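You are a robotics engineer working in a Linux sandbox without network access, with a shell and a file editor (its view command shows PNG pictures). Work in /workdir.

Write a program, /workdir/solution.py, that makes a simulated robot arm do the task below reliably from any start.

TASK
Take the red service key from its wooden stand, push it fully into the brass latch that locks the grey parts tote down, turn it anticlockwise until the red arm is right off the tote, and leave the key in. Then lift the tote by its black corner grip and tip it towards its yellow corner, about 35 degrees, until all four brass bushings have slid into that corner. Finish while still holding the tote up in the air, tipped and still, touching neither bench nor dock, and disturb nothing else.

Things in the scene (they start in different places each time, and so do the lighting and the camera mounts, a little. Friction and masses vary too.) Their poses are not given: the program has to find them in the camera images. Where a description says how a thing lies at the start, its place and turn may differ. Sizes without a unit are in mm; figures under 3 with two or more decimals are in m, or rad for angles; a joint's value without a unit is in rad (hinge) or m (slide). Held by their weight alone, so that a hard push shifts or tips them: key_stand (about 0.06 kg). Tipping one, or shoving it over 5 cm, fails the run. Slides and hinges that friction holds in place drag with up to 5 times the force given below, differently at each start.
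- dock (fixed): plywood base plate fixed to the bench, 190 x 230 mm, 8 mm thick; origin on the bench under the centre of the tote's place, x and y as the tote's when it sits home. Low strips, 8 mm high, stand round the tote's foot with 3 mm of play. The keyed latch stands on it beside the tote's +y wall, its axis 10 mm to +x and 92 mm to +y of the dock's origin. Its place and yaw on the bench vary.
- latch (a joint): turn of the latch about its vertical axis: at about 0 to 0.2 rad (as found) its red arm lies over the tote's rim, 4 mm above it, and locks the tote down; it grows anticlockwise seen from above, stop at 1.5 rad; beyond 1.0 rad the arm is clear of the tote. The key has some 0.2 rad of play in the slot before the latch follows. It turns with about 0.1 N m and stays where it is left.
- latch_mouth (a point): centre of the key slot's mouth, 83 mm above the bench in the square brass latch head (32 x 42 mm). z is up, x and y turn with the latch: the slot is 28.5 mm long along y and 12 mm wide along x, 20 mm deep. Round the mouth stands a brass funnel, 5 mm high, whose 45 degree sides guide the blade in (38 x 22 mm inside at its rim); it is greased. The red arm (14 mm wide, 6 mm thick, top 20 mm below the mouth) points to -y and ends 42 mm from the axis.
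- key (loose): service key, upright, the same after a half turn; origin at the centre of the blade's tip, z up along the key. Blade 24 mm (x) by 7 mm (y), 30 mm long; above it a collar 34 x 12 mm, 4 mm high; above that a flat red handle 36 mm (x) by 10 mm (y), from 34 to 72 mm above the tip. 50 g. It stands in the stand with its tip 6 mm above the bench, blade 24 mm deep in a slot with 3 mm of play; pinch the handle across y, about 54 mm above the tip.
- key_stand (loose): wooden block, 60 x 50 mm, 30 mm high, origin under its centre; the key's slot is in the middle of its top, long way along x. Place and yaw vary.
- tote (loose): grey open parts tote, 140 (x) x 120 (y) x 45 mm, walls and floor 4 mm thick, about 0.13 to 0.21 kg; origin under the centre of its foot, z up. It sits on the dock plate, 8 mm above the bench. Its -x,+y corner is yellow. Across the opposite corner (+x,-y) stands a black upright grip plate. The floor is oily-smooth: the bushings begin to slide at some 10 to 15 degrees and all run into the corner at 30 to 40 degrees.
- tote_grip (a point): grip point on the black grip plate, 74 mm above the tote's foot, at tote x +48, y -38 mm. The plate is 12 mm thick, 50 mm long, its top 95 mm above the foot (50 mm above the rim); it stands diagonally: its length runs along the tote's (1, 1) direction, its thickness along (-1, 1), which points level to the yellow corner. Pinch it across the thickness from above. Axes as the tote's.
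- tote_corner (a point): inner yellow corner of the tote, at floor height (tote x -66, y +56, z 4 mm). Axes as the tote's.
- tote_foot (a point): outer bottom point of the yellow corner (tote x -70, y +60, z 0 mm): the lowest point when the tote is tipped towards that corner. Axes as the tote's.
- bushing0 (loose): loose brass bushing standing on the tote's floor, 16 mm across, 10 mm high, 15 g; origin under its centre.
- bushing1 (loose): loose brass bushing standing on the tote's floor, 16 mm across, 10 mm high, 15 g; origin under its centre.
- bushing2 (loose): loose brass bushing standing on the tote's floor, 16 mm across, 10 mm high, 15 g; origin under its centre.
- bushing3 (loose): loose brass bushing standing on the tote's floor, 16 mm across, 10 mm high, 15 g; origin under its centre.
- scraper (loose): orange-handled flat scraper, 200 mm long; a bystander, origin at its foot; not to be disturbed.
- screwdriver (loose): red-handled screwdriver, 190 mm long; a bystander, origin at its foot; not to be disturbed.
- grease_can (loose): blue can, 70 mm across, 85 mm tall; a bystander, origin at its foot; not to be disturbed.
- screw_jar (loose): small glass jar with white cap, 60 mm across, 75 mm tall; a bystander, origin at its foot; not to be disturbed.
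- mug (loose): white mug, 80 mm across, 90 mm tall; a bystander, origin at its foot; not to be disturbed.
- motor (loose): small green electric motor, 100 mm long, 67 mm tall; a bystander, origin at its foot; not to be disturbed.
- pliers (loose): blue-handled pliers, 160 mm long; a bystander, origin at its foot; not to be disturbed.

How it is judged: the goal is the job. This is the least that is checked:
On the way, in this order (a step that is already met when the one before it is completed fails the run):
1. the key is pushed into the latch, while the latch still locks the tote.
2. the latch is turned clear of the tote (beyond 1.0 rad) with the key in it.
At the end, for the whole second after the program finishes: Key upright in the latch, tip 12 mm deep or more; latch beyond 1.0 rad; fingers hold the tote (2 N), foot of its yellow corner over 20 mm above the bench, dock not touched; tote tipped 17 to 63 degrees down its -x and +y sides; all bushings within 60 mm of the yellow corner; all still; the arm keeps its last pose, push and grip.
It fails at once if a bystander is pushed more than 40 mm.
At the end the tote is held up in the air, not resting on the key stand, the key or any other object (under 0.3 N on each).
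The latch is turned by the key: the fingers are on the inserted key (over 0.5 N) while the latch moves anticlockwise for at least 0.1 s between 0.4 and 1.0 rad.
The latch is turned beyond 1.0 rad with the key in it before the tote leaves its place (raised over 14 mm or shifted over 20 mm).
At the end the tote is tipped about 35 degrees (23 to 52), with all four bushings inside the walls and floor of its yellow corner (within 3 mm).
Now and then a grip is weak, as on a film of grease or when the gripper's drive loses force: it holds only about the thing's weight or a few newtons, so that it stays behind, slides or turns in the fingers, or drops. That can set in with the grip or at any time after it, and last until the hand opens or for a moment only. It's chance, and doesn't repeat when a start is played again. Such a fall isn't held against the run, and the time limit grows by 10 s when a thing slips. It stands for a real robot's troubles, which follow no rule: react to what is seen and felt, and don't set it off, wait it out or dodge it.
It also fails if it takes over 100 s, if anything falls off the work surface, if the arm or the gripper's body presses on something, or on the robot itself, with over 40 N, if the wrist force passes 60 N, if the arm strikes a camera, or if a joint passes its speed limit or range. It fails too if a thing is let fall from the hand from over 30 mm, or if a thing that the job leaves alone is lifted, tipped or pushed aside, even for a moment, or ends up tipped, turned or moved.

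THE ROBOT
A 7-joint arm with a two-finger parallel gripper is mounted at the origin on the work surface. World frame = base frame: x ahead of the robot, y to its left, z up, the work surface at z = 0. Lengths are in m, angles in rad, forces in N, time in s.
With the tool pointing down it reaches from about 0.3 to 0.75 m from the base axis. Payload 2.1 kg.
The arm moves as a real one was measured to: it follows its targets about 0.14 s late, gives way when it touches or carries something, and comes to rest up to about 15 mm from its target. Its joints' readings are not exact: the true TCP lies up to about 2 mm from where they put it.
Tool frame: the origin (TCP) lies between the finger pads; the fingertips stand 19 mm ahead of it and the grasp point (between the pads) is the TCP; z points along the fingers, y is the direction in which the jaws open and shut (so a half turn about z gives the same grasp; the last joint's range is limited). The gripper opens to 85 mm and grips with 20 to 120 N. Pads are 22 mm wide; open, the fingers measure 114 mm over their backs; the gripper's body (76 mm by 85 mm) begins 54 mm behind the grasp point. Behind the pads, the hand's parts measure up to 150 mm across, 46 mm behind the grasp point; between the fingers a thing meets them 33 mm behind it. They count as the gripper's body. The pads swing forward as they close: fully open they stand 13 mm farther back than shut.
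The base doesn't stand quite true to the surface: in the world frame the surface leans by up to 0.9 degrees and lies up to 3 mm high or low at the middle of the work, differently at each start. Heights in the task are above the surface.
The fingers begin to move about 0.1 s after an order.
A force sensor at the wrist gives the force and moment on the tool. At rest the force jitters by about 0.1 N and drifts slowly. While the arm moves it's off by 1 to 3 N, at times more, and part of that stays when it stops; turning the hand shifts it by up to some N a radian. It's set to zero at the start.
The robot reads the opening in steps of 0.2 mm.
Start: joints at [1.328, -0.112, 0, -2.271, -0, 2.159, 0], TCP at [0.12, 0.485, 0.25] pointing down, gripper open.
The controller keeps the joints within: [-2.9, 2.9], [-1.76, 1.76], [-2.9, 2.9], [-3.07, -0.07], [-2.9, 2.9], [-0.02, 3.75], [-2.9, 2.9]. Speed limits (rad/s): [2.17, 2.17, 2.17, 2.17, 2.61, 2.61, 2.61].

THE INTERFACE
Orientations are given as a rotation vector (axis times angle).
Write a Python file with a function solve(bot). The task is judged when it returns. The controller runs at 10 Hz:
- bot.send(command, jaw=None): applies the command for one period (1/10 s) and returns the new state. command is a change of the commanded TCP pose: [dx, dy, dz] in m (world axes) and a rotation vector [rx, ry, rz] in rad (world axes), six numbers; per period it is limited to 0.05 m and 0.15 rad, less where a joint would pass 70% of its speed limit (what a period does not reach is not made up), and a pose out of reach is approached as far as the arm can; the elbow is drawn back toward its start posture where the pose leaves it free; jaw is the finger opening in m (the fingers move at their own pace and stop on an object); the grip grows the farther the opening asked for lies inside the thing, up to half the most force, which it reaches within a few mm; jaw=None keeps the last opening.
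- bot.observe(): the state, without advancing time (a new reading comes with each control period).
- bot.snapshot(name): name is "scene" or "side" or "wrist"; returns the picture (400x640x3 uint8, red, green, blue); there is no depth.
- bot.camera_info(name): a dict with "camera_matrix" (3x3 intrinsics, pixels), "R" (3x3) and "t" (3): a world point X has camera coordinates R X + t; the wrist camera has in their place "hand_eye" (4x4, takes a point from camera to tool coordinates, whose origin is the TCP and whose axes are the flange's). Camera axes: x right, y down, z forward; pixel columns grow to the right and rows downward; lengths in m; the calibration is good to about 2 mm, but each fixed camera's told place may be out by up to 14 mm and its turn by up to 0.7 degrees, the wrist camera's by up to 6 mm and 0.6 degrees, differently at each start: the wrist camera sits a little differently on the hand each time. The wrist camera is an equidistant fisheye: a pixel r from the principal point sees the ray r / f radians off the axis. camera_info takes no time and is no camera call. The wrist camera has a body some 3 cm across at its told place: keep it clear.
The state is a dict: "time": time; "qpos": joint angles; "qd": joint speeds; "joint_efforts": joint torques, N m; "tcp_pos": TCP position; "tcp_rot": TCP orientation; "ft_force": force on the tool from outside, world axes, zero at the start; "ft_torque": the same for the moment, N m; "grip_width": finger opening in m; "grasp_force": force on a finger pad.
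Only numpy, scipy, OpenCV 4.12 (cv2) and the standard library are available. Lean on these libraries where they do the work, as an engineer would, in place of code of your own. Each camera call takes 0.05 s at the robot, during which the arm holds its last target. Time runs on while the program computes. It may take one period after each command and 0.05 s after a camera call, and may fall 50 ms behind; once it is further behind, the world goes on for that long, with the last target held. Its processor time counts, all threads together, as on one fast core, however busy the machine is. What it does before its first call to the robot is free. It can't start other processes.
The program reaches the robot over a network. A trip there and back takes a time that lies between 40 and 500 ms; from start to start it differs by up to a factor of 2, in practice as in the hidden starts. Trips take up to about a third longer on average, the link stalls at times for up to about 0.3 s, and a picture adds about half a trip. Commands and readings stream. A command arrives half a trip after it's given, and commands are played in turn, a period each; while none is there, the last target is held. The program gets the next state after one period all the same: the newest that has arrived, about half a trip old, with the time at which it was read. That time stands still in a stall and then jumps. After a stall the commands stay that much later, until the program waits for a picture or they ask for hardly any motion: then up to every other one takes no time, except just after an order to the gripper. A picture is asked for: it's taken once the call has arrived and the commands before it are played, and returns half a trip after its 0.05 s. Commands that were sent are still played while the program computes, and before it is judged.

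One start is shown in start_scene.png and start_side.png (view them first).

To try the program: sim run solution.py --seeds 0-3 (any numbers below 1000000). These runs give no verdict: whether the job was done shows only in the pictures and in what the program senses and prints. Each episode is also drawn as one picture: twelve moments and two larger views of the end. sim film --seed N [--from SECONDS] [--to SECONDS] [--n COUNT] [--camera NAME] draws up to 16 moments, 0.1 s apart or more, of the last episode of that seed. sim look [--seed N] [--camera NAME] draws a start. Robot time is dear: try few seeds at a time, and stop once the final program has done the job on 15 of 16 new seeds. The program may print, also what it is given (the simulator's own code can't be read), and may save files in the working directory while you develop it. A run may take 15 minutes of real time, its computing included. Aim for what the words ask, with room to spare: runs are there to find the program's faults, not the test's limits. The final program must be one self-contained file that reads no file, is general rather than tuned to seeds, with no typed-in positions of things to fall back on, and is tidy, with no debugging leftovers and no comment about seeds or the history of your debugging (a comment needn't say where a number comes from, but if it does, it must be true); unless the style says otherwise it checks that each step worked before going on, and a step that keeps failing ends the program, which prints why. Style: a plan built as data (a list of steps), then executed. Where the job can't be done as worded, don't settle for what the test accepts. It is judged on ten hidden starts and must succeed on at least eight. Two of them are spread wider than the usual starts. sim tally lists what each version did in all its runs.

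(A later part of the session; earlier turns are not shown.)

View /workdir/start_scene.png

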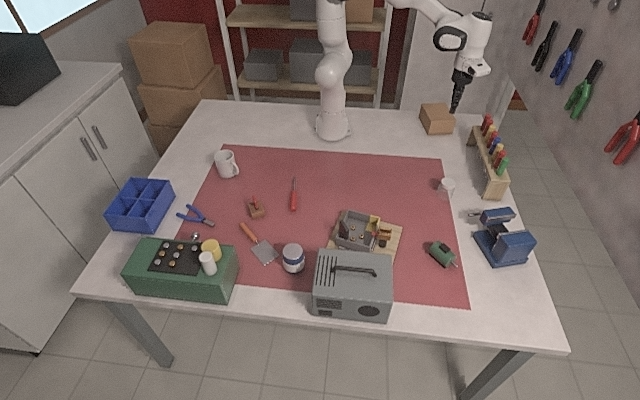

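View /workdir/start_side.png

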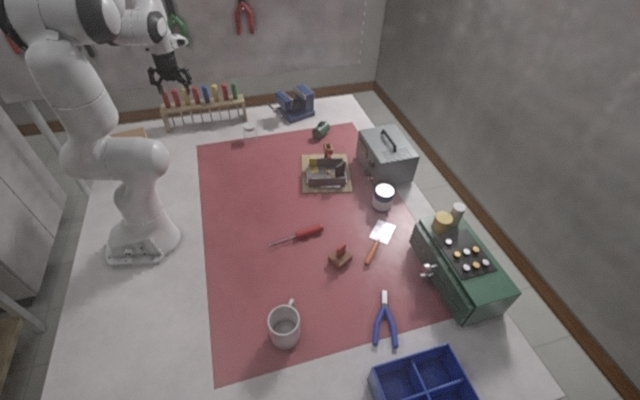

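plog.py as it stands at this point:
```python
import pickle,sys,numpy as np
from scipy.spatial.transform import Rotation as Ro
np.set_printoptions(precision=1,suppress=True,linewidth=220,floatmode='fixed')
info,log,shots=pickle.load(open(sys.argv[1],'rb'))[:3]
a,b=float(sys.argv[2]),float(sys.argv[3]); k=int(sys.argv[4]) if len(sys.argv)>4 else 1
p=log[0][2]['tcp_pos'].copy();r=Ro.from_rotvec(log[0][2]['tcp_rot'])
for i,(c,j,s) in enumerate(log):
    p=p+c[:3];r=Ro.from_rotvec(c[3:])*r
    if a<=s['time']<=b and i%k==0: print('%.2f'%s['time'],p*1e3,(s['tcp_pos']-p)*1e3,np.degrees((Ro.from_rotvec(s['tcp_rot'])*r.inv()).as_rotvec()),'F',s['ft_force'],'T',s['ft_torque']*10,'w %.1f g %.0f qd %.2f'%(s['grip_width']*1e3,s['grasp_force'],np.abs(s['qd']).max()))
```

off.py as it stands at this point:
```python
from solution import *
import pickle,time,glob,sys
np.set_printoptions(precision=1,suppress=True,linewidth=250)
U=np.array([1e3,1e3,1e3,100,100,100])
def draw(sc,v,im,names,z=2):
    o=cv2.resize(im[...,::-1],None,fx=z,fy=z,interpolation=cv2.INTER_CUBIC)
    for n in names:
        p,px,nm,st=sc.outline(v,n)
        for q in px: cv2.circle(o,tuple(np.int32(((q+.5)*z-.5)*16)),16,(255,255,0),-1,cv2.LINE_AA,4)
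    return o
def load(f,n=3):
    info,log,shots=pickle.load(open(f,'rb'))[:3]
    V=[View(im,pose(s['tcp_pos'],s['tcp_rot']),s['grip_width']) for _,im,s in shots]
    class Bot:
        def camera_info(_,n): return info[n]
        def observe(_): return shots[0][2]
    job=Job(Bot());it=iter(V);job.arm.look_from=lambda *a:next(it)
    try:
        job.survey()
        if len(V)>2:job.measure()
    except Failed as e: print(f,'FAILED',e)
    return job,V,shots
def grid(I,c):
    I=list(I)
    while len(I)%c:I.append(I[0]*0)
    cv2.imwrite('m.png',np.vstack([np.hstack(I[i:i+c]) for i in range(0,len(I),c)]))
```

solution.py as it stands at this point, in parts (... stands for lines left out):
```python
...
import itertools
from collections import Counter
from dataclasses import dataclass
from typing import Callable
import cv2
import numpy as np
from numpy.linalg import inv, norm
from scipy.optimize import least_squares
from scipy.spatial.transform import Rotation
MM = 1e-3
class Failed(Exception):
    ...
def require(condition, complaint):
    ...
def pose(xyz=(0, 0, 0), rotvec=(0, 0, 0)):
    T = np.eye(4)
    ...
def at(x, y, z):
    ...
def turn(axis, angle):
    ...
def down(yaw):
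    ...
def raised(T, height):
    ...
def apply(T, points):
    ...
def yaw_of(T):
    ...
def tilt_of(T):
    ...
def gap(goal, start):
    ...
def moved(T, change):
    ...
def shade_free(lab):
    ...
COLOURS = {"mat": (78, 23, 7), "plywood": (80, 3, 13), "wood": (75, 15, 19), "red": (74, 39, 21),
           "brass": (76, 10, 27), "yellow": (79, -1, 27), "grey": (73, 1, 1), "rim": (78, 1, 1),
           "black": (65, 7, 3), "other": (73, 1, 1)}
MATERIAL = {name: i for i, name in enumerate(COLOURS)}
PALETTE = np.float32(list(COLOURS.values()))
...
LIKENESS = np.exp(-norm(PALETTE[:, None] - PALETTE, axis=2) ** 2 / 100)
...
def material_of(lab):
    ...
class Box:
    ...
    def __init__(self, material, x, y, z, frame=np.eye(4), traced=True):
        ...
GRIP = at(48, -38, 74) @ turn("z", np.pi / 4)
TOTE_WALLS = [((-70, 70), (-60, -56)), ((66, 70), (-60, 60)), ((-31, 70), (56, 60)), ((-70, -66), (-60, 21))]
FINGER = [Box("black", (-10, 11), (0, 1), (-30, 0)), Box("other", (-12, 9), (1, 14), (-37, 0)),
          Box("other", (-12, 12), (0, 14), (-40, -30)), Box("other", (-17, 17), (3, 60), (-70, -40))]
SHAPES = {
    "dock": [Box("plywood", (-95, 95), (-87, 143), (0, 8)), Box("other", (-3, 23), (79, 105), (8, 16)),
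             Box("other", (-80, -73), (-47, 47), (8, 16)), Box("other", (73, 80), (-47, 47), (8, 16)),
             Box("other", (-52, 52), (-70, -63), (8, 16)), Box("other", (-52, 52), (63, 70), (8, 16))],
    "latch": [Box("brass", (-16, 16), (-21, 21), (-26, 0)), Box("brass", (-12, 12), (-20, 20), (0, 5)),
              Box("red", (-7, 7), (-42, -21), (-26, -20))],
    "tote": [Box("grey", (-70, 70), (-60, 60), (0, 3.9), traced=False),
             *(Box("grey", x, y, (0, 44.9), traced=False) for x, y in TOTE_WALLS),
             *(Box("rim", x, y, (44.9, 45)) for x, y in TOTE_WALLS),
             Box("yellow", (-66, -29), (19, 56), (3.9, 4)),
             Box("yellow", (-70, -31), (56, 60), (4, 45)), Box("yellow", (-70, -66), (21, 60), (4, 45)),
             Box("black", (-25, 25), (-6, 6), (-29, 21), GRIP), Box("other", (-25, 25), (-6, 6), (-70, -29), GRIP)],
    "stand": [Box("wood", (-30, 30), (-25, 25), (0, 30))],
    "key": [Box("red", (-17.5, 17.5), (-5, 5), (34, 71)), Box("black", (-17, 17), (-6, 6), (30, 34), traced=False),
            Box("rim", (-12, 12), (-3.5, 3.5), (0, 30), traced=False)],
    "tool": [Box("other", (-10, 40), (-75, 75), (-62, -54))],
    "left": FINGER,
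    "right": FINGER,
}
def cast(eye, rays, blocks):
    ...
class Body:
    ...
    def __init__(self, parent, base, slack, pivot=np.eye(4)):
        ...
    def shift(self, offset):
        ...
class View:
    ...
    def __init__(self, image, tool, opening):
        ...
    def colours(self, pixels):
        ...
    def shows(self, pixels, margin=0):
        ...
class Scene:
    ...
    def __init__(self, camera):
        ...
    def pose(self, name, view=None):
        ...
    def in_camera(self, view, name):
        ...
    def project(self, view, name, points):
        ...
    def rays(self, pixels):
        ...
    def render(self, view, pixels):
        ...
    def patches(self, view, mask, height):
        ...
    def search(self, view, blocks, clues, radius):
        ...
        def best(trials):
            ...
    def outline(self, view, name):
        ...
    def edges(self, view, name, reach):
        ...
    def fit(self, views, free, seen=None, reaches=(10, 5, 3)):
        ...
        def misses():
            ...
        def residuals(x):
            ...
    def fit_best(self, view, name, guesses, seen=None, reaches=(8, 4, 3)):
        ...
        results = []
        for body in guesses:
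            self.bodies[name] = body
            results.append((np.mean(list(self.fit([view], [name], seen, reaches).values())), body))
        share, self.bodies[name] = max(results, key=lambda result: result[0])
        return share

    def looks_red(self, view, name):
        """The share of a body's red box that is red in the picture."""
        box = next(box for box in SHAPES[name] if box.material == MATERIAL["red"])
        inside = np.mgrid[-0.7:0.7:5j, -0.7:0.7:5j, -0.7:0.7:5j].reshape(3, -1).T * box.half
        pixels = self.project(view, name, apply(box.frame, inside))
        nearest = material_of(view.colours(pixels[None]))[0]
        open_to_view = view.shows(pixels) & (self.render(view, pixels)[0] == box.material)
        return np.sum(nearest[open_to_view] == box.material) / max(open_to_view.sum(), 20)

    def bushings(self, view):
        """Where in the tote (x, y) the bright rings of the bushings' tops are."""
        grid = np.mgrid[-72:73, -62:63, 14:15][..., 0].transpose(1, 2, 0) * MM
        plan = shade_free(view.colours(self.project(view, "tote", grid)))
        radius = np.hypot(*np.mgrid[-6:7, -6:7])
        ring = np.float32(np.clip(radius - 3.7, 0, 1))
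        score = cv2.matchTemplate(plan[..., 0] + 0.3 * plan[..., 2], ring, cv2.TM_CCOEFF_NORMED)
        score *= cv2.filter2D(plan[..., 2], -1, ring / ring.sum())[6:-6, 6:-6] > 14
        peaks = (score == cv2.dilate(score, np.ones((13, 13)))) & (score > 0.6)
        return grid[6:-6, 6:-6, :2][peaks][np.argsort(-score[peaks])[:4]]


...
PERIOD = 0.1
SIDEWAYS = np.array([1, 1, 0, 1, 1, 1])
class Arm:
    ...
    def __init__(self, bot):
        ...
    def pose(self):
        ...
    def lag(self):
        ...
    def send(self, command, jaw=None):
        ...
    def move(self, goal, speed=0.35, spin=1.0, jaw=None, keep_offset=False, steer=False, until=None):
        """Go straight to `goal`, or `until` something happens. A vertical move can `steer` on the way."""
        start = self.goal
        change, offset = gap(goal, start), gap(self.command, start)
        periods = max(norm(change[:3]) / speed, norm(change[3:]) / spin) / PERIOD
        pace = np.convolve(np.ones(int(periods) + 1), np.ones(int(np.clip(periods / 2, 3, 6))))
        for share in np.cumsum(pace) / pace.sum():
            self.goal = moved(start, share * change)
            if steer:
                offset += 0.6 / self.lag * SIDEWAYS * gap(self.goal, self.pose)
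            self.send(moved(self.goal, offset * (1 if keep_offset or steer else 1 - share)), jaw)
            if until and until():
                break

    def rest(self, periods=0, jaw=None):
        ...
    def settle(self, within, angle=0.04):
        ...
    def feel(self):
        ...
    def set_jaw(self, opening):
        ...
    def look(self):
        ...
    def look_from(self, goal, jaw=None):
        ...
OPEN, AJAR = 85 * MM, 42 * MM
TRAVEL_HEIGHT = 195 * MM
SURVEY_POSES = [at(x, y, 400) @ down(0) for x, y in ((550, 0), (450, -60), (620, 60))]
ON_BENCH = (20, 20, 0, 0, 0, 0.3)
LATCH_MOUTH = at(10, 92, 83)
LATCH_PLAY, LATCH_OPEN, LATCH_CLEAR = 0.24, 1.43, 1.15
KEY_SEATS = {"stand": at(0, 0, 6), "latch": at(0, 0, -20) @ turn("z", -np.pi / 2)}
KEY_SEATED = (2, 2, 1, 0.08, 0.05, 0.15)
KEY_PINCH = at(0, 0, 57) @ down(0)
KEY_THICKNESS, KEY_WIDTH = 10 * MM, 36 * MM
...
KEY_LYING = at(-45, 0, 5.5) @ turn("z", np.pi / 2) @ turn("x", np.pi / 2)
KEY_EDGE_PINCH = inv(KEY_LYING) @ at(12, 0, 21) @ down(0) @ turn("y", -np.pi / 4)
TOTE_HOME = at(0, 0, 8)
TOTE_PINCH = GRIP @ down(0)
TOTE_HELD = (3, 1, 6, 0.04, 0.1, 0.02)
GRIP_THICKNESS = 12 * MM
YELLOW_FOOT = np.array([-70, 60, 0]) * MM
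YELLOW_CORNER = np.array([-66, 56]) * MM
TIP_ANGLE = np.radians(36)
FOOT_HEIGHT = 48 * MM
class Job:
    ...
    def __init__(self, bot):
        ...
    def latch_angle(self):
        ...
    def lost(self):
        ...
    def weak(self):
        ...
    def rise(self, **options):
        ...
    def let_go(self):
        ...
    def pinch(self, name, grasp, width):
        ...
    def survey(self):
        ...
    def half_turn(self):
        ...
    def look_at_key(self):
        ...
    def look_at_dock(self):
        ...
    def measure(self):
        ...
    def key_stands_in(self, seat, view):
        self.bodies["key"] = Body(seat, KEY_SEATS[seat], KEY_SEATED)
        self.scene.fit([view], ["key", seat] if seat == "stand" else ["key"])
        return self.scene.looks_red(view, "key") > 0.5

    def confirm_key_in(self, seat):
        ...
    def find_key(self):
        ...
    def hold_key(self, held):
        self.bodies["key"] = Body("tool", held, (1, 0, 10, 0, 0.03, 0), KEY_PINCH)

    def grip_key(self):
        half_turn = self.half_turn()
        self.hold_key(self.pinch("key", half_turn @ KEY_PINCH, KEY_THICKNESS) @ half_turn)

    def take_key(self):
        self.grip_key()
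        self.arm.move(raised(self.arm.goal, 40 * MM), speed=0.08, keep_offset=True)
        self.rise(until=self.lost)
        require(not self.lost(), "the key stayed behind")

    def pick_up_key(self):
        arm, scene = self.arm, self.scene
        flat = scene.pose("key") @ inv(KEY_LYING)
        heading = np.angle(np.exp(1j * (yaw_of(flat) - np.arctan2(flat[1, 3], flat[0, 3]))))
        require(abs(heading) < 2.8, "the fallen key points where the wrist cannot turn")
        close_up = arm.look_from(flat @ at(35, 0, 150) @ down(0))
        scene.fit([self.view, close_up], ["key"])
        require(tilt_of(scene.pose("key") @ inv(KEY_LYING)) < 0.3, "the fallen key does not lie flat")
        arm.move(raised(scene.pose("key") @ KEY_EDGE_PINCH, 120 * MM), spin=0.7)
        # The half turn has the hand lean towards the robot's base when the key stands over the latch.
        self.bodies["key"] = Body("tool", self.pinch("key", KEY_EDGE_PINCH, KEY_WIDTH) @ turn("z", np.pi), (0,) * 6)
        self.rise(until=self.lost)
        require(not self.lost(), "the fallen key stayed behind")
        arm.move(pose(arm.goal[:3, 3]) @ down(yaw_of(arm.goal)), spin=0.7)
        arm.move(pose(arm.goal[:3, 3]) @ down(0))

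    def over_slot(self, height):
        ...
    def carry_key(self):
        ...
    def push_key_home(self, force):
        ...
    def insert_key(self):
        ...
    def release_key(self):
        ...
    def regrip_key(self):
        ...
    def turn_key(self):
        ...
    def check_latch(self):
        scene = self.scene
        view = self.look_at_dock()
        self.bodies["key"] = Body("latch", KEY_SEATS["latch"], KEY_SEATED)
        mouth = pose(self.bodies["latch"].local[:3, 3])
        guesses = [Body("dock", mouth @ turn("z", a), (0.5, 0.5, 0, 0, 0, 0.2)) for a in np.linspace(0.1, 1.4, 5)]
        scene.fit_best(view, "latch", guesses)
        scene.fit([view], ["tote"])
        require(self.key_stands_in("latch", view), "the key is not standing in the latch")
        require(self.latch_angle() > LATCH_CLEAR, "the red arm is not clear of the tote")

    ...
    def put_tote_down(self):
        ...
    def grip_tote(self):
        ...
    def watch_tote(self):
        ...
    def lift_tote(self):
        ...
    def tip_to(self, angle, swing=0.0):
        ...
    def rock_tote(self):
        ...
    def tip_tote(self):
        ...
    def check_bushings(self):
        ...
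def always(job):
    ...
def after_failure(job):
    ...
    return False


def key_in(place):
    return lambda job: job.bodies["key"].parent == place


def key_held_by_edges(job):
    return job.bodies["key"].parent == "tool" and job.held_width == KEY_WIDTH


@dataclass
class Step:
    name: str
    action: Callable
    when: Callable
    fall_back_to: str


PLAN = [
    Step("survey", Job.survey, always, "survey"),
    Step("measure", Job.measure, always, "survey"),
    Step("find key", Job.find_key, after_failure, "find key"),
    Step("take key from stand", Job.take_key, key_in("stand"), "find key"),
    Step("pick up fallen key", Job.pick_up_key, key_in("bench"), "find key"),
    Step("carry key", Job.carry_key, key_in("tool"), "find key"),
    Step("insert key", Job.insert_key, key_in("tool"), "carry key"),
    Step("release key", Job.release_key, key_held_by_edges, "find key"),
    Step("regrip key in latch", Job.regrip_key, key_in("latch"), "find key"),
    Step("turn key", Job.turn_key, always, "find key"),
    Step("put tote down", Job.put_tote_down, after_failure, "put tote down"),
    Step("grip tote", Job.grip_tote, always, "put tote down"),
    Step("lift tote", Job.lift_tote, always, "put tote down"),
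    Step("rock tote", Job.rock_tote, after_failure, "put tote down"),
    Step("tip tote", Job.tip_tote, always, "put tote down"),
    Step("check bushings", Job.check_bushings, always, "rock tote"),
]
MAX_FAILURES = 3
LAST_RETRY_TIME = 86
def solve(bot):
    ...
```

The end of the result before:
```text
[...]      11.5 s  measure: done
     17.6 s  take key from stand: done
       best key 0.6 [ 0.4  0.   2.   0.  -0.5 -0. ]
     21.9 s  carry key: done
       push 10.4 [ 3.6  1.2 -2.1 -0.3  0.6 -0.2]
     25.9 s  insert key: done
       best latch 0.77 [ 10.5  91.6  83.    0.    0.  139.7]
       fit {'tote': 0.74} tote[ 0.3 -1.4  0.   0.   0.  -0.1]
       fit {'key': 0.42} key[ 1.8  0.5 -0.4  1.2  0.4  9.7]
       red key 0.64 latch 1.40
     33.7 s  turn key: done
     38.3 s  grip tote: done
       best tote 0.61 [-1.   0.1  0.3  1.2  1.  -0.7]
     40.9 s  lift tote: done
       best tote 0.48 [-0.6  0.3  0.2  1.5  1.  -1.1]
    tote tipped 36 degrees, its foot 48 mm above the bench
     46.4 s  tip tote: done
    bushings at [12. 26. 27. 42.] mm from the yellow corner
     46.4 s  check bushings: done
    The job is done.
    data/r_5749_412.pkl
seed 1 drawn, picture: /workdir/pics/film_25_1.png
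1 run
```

```bash
cd /workdir; python3 plog.py data/r_7105_514.pkl 15.5 19.5 | cut -c1-200; cat > t7.py <<'E'
from off import *
O=[]
for f in sorted(glob.glob('data/r_*')):
    job,V,shots=load(f);sc=job.scene;B=sc.bodies
    for k,(v,(n,im,s)) in enumerate(zip(V,shots)):
        if k>3 and s['grip_width']>0.08 and norm(gap(v.frames['tool'],sc.pose('dock') @ at(55, 45, 195) @ down(0.4))[:3])<0.02:
            job.look_at_dock=lambda:v
            _b=Scene.fit;sh=[]
            def tf(self,*a,**k):
                r=_b(self,*a,**k);sh.append('%.2f@%.2f'%(np.mean(list(r.values())),job.latch_angle()));return r
            Scene.fit=tf
            try:job.check_latch()
            except Failed as e:print(e)
            Scene.fit=_b
            print(f,sh,'%.2f %.2f'%(sc.looks_red(v,'key'),sc.looks_red(v,'latch')))
            c=sc.project(v,'latch',np.zeros((1,3)))[0].astype(int)
            o=draw(sc,v,im,['latch','key'],4);O.append(o[c[1]*4-200:c[1]*4+280,c[0]*4-240:c[0]*4+240]);break
grid(O,4)
E
python3 t7.py
```

View /workdir/m.png

```text
15.56 [ 536.7 -268.4   62.0] [0.3 3.2 0.3] [0.5 0.3 0.7] F [ 0.6  0.6 -0.2] T [ 1.0  0.3 -0.1] w 42.0 g 0 qd 0.02
15.62 [ 536.7 -268.4   62.0] [ 0.3  3.2 -0.1] [0.5 0.3 0.7] F [ 0.5  0.9 -0.0] T [ 1.1  0.3 -0.1] w 42.0 g 0 qd 0.01
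15.72 [ 536.7 -268.4   62.0] [ 0.4  3.2 -0.1] [0.5 0.3 0.7] F [0.5 0.8 0.3] T [ 1.3  0.5 -0.1] w 42.0 g 0 qd 0.01
15.82 [ 536.7 -268.4   62.0] [ 0.4  3.1 -0.1] [0.5 0.3 0.7] F [0.5 0.9 0.3] T [ 1.3  0.4 -0.1] w 42.0 g 0 qd 0.01
15.89 [ 536.7 -268.4   62.0] [ 0.4  3.1 -0.1] [0.5 0.3 0.7] F [0.6 0.8 0.3] T [ 1.2  0.3 -0.1] w 42.0 g 0 qd 0.01
15.98 [ 536.7 -268.4   62.0] [ 0.4  3.2 -0.2] [0.5 0.3 0.7] F [0.5 0.9 0.3] T [ 1.1  0.3 -0.1] w 42.0 g 0 qd 0.01
16.11 [ 536.7 -268.4   62.0] [ 0.4  3.1 -0.1] [0.5 0.3 0.7] F [0.5 0.9 0.3] T [ 1.1  0.4 -0.0] w 42.0 g 0 qd 0.01
16.19 [ 536.7 -268.4   62.0] [ 0.4  3.1 -0.2] [0.5 0.3 0.7] F [0.5 0.8 0.2] T [ 1.2  0.5 -0.1] w 42.0 g 0 qd 0.01
16.23 [ 536.7 -268.4   62.0] [ 0.4  3.1 -0.2] [0.5 0.3 0.7] F [0.3 0.9 0.3] T [ 1.3  0.4 -0.0] w 42.0 g 0 qd 0.01
16.33 [ 536.7 -268.4   62.0] [ 0.4  3.2 -0.2] [0.5 0.3 0.7] F [0.4 0.9 0.3] T [ 1.3  0.4 -0.2] w 42.0 g 0 qd 0.01
16.55 [ 536.7 -268.4   62.0] [ 0.4  3.1 -0.2] [0.5 0.3 0.7] F [0.4 0.7 0.3] T [ 1.0  0.5 -0.2] w 13.8 g 0 qd 0.01
16.66 [ 536.7 -268.4   62.0] [ 0.7  2.9 -0.0] [0.4 0.2 0.7] F [0.4 0.8 0.8] T [ 1.6  1.1 -0.1] w 9.4 g 72 qd 0.01
16.76 [ 536.7 -268.4   62.0] [ 0.7  3.0 -0.0] [0.4 0.2 0.7] F [-0.1  1.5  7.2] T [ 2.7  2.8 -0.2] w 9.4 g 66 qd 0.01
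16.84 [ 536.7 -268.4   62.0] [1.0 2.9 0.2] [0.4 0.2 0.7] F [0.2 0.8 2.0] T [ 1.1  0.6 -0.1] w 9.6 g 27 qd 0.01
16.96 [ 536.7 -268.4   64.2] [ 1.0  2.8 -2.0] [0.4 0.2 0.7] F [0.2 0.8 2.1] T [ 1.5  0.9 -0.0] w 10.1 g 2 qd 0.01
17.06 [ 536.7 -268.4   68.7] [ 1.0  2.8 -6.5] [0.4 0.2 0.7] F [0.2 0.8 2.0] T [ 1.5  0.9 -0.1] w 10.1 g 2 qd 0.01
17.14 [ 536.7 -268.4   75.3] [  1.0   2.8 -13.2] [0.4 0.2 0.7] F [0.2 0.8 2.1] T [ 1.4  1.0 -0.0] w 10.1 g 2 qd 0.01
17.24 [ 536.7 -268.4   82.0] [  1.0   2.9 -19.9] [0.4 0.2 0.7] F [0.3 0.8 2.2] T [ 1.3  1.0 -0.1] w 10.1 g 2 qd 0.01
17.32 [ 536.7 -268.4   88.7] [  1.0   2.8 -26.5] [0.4 0.2 0.7] F [0.4 0.7 2.3] T [ 1.4  0.9 -0.2] w 10.1 g 2 qd 0.01
17.45 [ 536.7 -268.4   95.3] [  1.0   2.9 -33.2] [0.4 0.2 0.7] F [0.3 0.8 1.9] T [1.5 0.9 0.0] w 10.1 g 2 qd 0.01
17.55 [ 536.7 -268.4   99.8] [  1.1   2.8 -37.4] [0.4 0.1 0.7] F [ 0.4  0.9 -0.2] T [ 1.3  0.6 -0.1] w 10.1 g 1 qd 0.01
17.65 [ 536.7 -268.4  102.0] [  1.8   2.5 -37.9] [0.3 0.0 0.7] F [ 1.0  0.5 -0.3] T [ 1.6  0.5 -0.0] w 10.1 g 1 qd 0.05
17.73 [ 536.8 -268.2  108.2] [  2.4   2.1 -40.7] [ 0.3 -0.1  0.7] F [ 1.3  0.7 -0.5] T [1.3 0.3 0.1] w 10.1 g 2 qd 0.10
17.83 [ 536.9 -267.9  120.6] [  2.5   1.7 -47.0] [ 0.2 -0.2  0.6] F [0.0 0.3 0.1] T [ 1.4  0.7 -0.1] w 10.1 g 2 qd 0.13
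17.92 [ 537.1 -267.3  139.2] [  2.5   1.2 -59.5] [ 0.1 -0.3  0.4] F [ 0.3  1.4 -0.6] T [ 1.4  0.4 -0.1] w 9.9 g 2 qd 0.14
18.02 [ 537.3 -266.8  157.8] [  2.5   0.7 -70.7] [ 0.0 -0.4  0.3] F [0.6 0.8 0.8] T [ 1.4  0.4 -0.0] w 9.9 g 2 qd 0.12
18.12 [ 537.5 -266.3  176.4] [  2.4   0.1 -84.2] [-0.1 -0.5  0.2] F [1.4 1.0 0.4] T [ 1.2  0.3 -0.2] w 9.9 g 2 qd 0.08
18.20 [ 537.6 -265.9  188.8] [  2.0  -0.2 -93.8] [-0.1 -0.6  0.1] F [ 0.8  0.2 -0.4] T [ 1.1  0.4 -0.0] w 9.9 g 2 qd 0.09
18.28 [ 537.6 -265.7  195.0] [  1.6  -0.0 -96.3] [-0.1 -0.5  0.0] F [ 0.2  0.8 -2.3] T [ 1.2  0.6 -0.1] w 9.9 g 2 qd 0.17
18.35 [ 537.6 -261.2  195.0] [  1.7  -4.2 -91.1] [-0.0 -0.4  0.9] F [ 0.5 -0.5 -2.2] T [ 1.1  0.5 -0.1] w 3.3 g 0 qd 0.26
18.56 [ 537.6 -261.2  195.0] [  3.6  -3.4 -58.2] [ 0.3 -0.2  1.0] F [-1.3  1.5 -0.3] T [ 1.0  0.4 -0.2] w 0.0 g 0 qd 0.45
18.65 [ 537.6 -261.2  195.0] [  4.4  -2.9 -39.0] [ 0.4 -0.2  1.0] F [-0.1  1.5  0.2] T [ 1.2  0.4 -0.2] w 0.0 g 0 qd 0.42
18.74 [ 537.6 -261.2  195.0] [  4.5  -2.3 -21.8] [ 0.4 -0.4  1.1] F [0.5 0.9 0.9] T [ 1.1  0.4 -0.2] w 0.0 g 0 qd 0.32
18.84 [ 537.6 -261.2  195.0] [ 4.2 -1.6 -8.6] [ 0.4 -0.5  1.1] F [0.6 1.0 0.2] T [ 0.9  0.6 -0.2] w 0.0 g 0 qd 0.16
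18.94 [ 537.6 -261.2  195.0] [ 3.9 -0.2 -3.1] [ 0.4 -0.6  1.0] F [0.4 0.5 1.2] T [ 1.0  0.7 -0.1] w 0.0 g 0 qd 0.06
19.04 [ 537.6 -261.2  195.0] [ 4.2  1.2 -2.7] [ 0.5 -0.6  0.8] F [ 0.2  0.9 -0.1] T [ 1.1  0.8 -0.2] w 0.0 g 0 qd 0.03
19.14 [ 537.6 -261.2  195.0] [ 4.3  1.9 -2.7] [ 0.5 -0.6  0.8] F [ 0.7  0.9 -0.1] T [ 1.2  0.5 -0.1] w 0.0 g 0 qd 0.01
19.23 [ 537.6 -261.2  195.0] [ 4.3  2.1 -2.8] [ 0.5 -0.5  0.8] F [ 0.5  0.9 -0.2] T [ 1.0  0.6 -0.1] w 0.0 g 0 qd 0.00
19.33 [ 537.6 -261.2  195.0] [ 4.3  2.0 -2.7] [ 0.5 -0.5  0.8] F [ 0.6  0.7 -0.1] T [ 1.0  0.5 -0.0] w 0.0 g 0 qd 0.00
19.38 [ 537.6 -261.2  195.0] [ 4.3  2.1 -2.7] [ 0.5 -0.5  0.8] F [ 0.5  0.8 -0.1] T [ 1.0  0.7 -0.1] w 0.0 g 0 qd 0.00
19.48 [ 537.6 -261.2  195.0] [ 4.3  2.1 -2.8] [ 0.5 -0.5  0.8] F [ 0.6  0.8 -0.1] T [ 1.1  0.5 -0.1] w 0.0 g 0 qd 0.00
data/r_0094_432.pkl ['0.19@0.14', '0.25@0.15', '0.12@0.75', '0.42@1.38', '0.85@1.42', '0.73@1.42', '0.64@1.42'] 0.90 0.82
data/r_3947_411.pkl ['0.09@0.02', '0.11@0.06', '0.09@0.75', '0.15@1.41', '0.45@1.44', '0.87@1.44', '0.84@1.44'] 0.98 1.00
data/r_5324_427.pkl ['0.14@0.04', '0.23@0.07', '0.13@0.94', '0.62@1.40', '0.65@1.41', '0.80@1.41', '0.68@1.41'] 0.96 1.00
data/r_5749_412.pkl ['0.22@0.10', '0.25@0.12', '0.10@0.82', '0.77@1.40', '0.73@1.40', '0.74@1.40', '0.42@1.40'] 0.64 1.00
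data/r_5749_781.pkl ['0.20@0.09', '0.25@0.11', '0.09@0.83', '0.76@1.39', '0.76@1.40', '0.71@1.39', '0.48@1.39'] 0.66 1.00
data/r_6541_411.pkl ['0.12@-0.02', '0.18@0.15', '0.06@0.94', '0.52@1.45', '0.48@1.45', '0.81@1.45', '0.84@1.45'] 0.89 1.00
data/r_7105_514.pkl ['0.13@0.01', '0.09@0.14', '0.11@0.92', '0.11@1.14', '0.36@1.40', '0.79@1.40', '0.50@1.40'] 0.58 0.86
data/r_8360_402.pkl ['0.12@0.05', '0.16@0.08', '0.10@0.94', '0.14@1.08', '0.51@1.43', '0.80@1.43', '0.61@1.43'] 0.94 1.00
```

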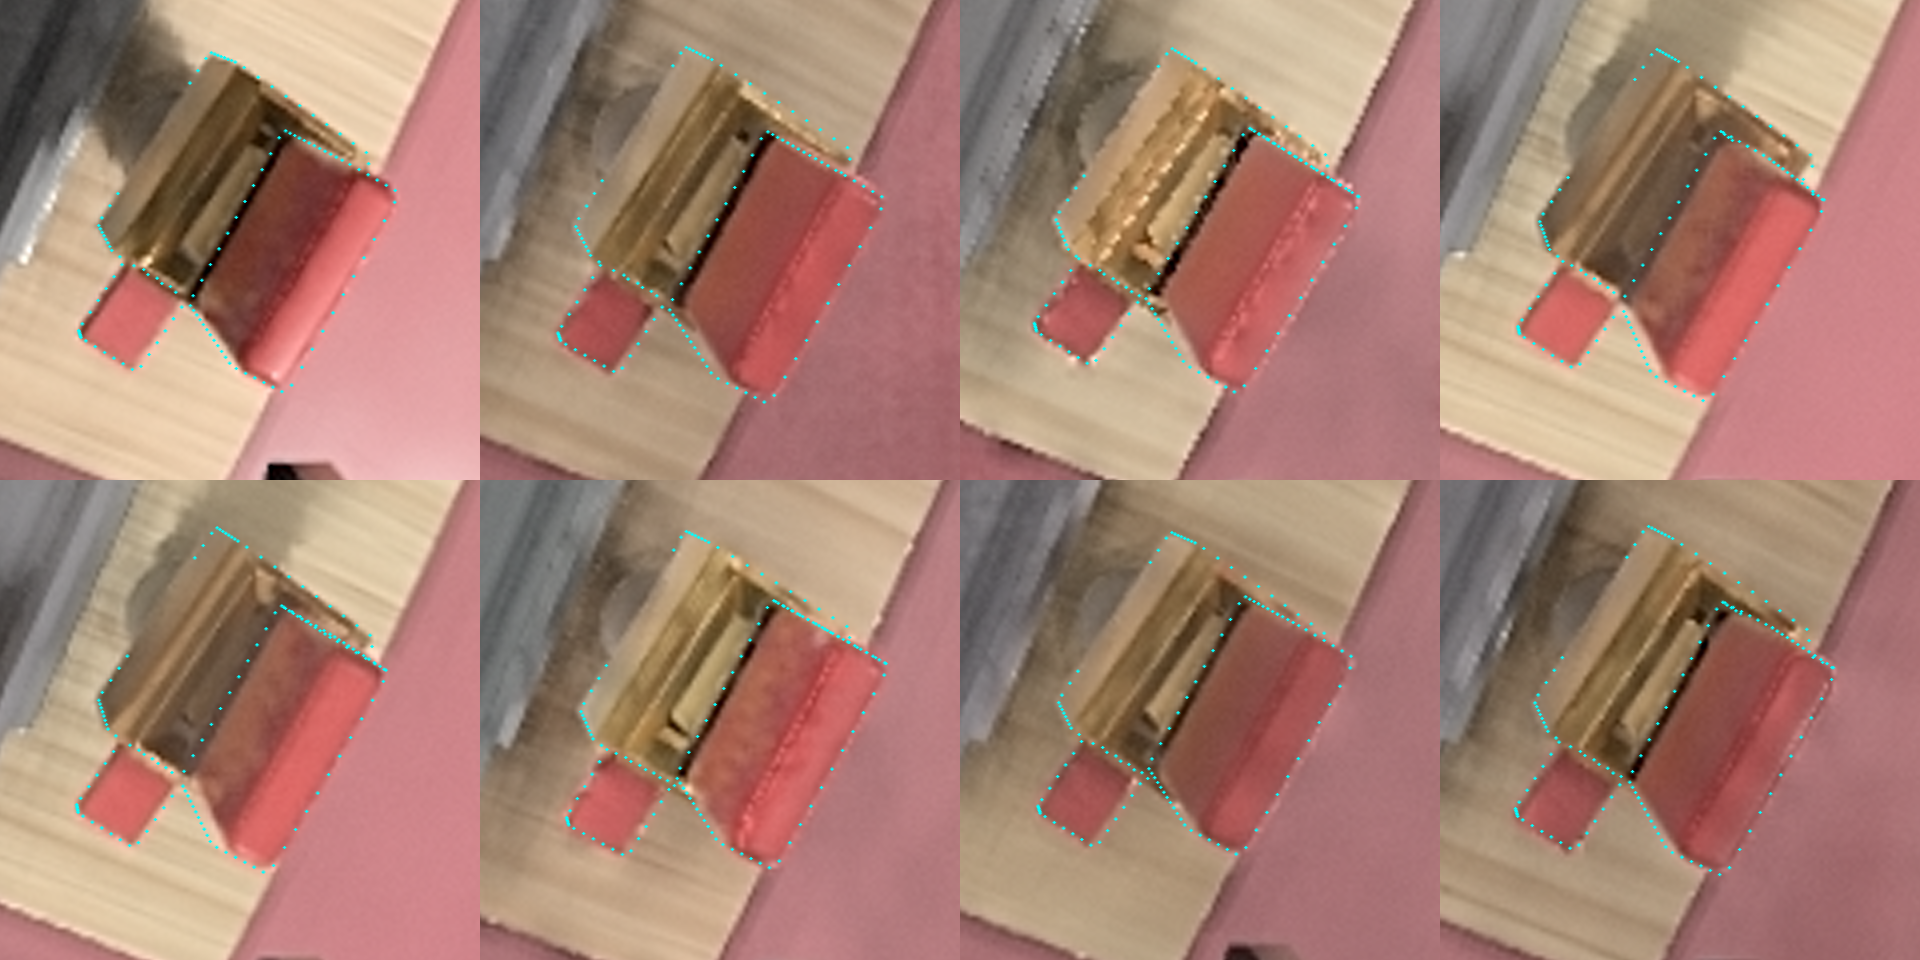

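```bash
cd /workdir; python3 - <<'E'
s=open('solution.py').read()
i=s.index('    def looks_red(');j=s.index('    def bushings')
s=s[:i]+'''    def looks_red(self, view, name):
        """The share of the top of a body's red box that is red in the picture. (Its flanks mirror other things.)"""
        box = next(box for box in SHAPES[name] if box.material == MATERIAL["red"])
        points = apply(box.frame, np.mgrid[-0.85:0.85:6j, -0.85:0.85:6j, -0.85:0.85:6j].reshape(3, -1).T * box.half)
        top = points[np.argsort(apply(self.pose(name, view), points)[:, 2])[-36:]]
        pixels = self.project(view, name, top)
        in_sight = view.shows(pixels) & (self.render(view, pixels)[0] == box.material)
        red = material_of(view.colours(pixels[None]))[0] == box.material
        return np.sum(red & in_sight) / max(in_sight.sum(), 10)

'''+s[j:]
s=s.replace('''        self.scene.fit([view], ["key", seat] if seat == "stand" else ["key"])
        return self.scene.looks_red(view, "key") > 0.5
''','''        shares = self.scene.fit([view], ["key", seat] if seat == "stand" else ["key"])
        return shares["key"] > 0.25 and self.scene.looks_red(view, "key") > 0.4
''')
s=s.replace('''        require(self.latch_angle() > LATCH_CLEAR, "the red arm is not clear of the tote")''','''        require(self.latch_angle() > LATCH_CLEAR and scene.looks_red(view, "latch") > 0.3,
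                "the red arm is not clear of the tote")''')
i=s.index('    def take_key(');j=s.index('    def pick_up_key')
s=s[:i]+'''    def take_key(self):
        arm = self.arm
        self.grip_key()
        seated = arm.goal
        arm.move(raised(seated, 40 * MM), speed=0.08, keep_offset=True, until=self.weak)
        if not self.weak():
            self.rise(until=self.weak)
        if self.weak():
            arm.rest()
            force = arm.feel()
            arm.move(seated, speed=0.05, steer=True, until=lambda: self.lost() or force() > 5)
            raise Failed("the grip on the key gave way")

'''+s[j:]
s=s.replace('''def key_held_by_edges(job):
    return job.bodies["key"].parent == "tool" and job.held_width == KEY_WIDTH
''','''def key_badly_held(job):
    """Held too weakly, or by its edges, to be turned."""
    return job.bodies["key"].parent == "tool" and (job.weak() or job.held_width == KEY_WIDTH)
''').replace("key_held_by_edges","key_badly_held")
s=s.replace('''            if steer:
                offset +=''','''            if steer:
                offset +=''')
s=s.replace('''        for share in np.cumsum(pace) / pace.sum():
            self.goal =''','''        for share in np.cumsum(pace) / pace.sum():
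            if until and until():
                break
            self.goal =''').replace('''jaw)
            if until and until():
                break
''','''jaw)
''')
s=s.replace('''        if not self.weak():
            self.rise(until=self.weak)
''','''        self.rise(until=self.weak)
''')
open('solution.py','w').write(s)
E
cat > inj.py <<'E'

CUR = {'step': None, 'n': 0, 'done': False}
def _mark(step):
    act = step.action
    def run(job):
        CUR['step'], CUR['n'] = step.name, 0
        act(job)
    step.action = run
for _s in PLAN: _mark(_s)
def inject(tap, c, jaw):
    CUR['n'] += 1
    if not CUR['done'] and CUR['step'] == INJ[0] and CUR['n'] >= INJ[1]:
        CUR['k'] = CUR.get('k', 0) + 1
        if CUR['k'] == 1: print('INJECT')
    if CUR.get('k') and not CUR['done']:
        if CUR['step'] != INJ[0] or CUR['n'] < INJ[1]: CUR['k'] += 1
        if CUR['k'] <= INJ[3]: return c, INJ[2]
        CUR['done'] = True; return c, 0.0
    return c, jaw
E
python3 t7.py; mk(){ (cat solution.py wrap.py inj.py; echo "INJ = $1") > dev.py; }; mk "('carry key', 7, 0.016, 2)"; sim run dev.py --seeds 3
```

```text
data/r_0094_432.pkl ['0.19@0.14', '0.25@0.15', '0.12@0.75', '0.42@1.38', '0.85@1.42', '0.73@1.42', '0.64@1.42'] 0.86 0.83
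data/r_3947_411.pkl ['0.09@0.02', '0.11@0.06', '0.09@0.75', '0.15@1.41', '0.45@1.44', '0.87@1.44', '0.84@1.44'] 1.00 0.70
data/r_5324_427.pkl ['0.14@0.04', '0.23@0.07', '0.13@0.94', '0.62@1.40', '0.65@1.41', '0.80@1.41', '0.68@1.41'] 0.92 0.73
data/r_5749_412.pkl ['0.22@0.10', '0.25@0.12', '0.10@0.82', '0.77@1.40', '0.73@1.40', '0.74@1.40', '0.42@1.40'] 1.00 0.67
data/r_5749_781.pkl ['0.20@0.09', '0.25@0.11', '0.09@0.83', '0.76@1.39', '0.76@1.40', '0.71@1.39', '0.48@1.39'] 0.97 0.67
data/r_6541_411.pkl ['0.12@-0.02', '0.18@0.15', '0.06@0.94', '0.52@1.45', '0.48@1.45', '0.81@1.45', '0.84@1.45'] 1.00 0.73
data/r_7105_514.pkl ['0.13@0.01', '0.09@0.14', '0.11@0.92', '0.11@1.14', '0.36@1.40', '0.79@1.40', '0.50@1.40'] 0.94 0.80
data/r_8360_402.pkl ['0.12@0.05', '0.16@0.08', '0.10@0.94', '0.14@1.08', '0.51@1.43', '0.80@1.43', '0.61@1.43'] 0.97 0.70
seed 3: ran (58.89 s, 0.63 s of it while the program computed)
  peaks (forces smoothed over 0.04 s; joint_speed as a share of its limit): {'wrist_N': 10.49, 'joint_speed': 0.71}
  printed:
       fit {'dock': 1.0, 'left': 0.88, 'right': 0.75} dock[4.  4.6 0.  0.  0.  4.1] camera[-0.5  1.   2.2  0.1  0.6  0.2]
       best stand 0.82 [ -58.1 -207.6    0.     0.     0.    18.5]
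      4.3 s  survey: done
       fit {'dock': 0.86, 'latch': 0.82, 'tote': 0.68, 'stand': 0.83, 'key': 0.67, 'left': 0.79, 'right': 0.85} dock[0.5 0.1 0.  0.  0.  4.5] latch[-0.7 -0.3  0.   0.   0.  -4.4] tote[-1.7  0.   0.   0.   0.   0. ] stand[ -3.1 -14.8   0.    0.    0.  -23.4] key[-1.   0.4  0.  -0.2 -0.1 -4.7] camera[-0.2  1.   2.3  0.4 -0.1 -0.9] bench[ 0.   0.  -4.1  0.5  0.3  0. ]
     11.4 s  measure: done
     17.6 s  take key from stand: done
    INJECT
     20.3 s  carry key: FAILED, the key fell
       fit {'key': 0.08, 'stand': 0.96} key[-1.1  0.9 -0.1 -5.3 -2.4  3.5] stand[ -2.  -16.    0.    0.    0.  -25.7]
       fit {'key': 0.0} key[0. 0. 0. 0. 0. 0.]
       fit {'key': 0.83} key[-0.6  0.5  2.9 -0.1  1.8  0.1]
       red key 1.0 latch 0.06
     24.3 s  find key: done
       fit {'key': 0.84} key[-0.6 -1.2  2.2  0.2 -2.2 -0.1]
     39.9 s  pick up fallen key: done
     42.1 s  carry key: done
       push 6.2 [ 4.   0.2  5.7 -2.5 -3.9  0.4]
     46.1 s  insert key: FAILED, the key does not go right into the slot
     47.7 s  carry key: done
       push 8.4 [ 5.9 -0.   5.8 -1.  -3.   0.8]
     51.7 s  insert key: FAILED, the key does not go right into the slot
     53.3 s  carry key: done
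       push 10.6 [ 6.6 -0.   5.8 -0.7 -3.2  0.8]
     57.3 s  insert key: FAILED, the key does not go right into the slot
    Giving up at 'insert key' with no tries or no time left: the key does not go right into the slot.
    data/r_8360_546.pkl
seed 3 drawn, picture: /workdir/pics/film_26_3.png
1 run
```

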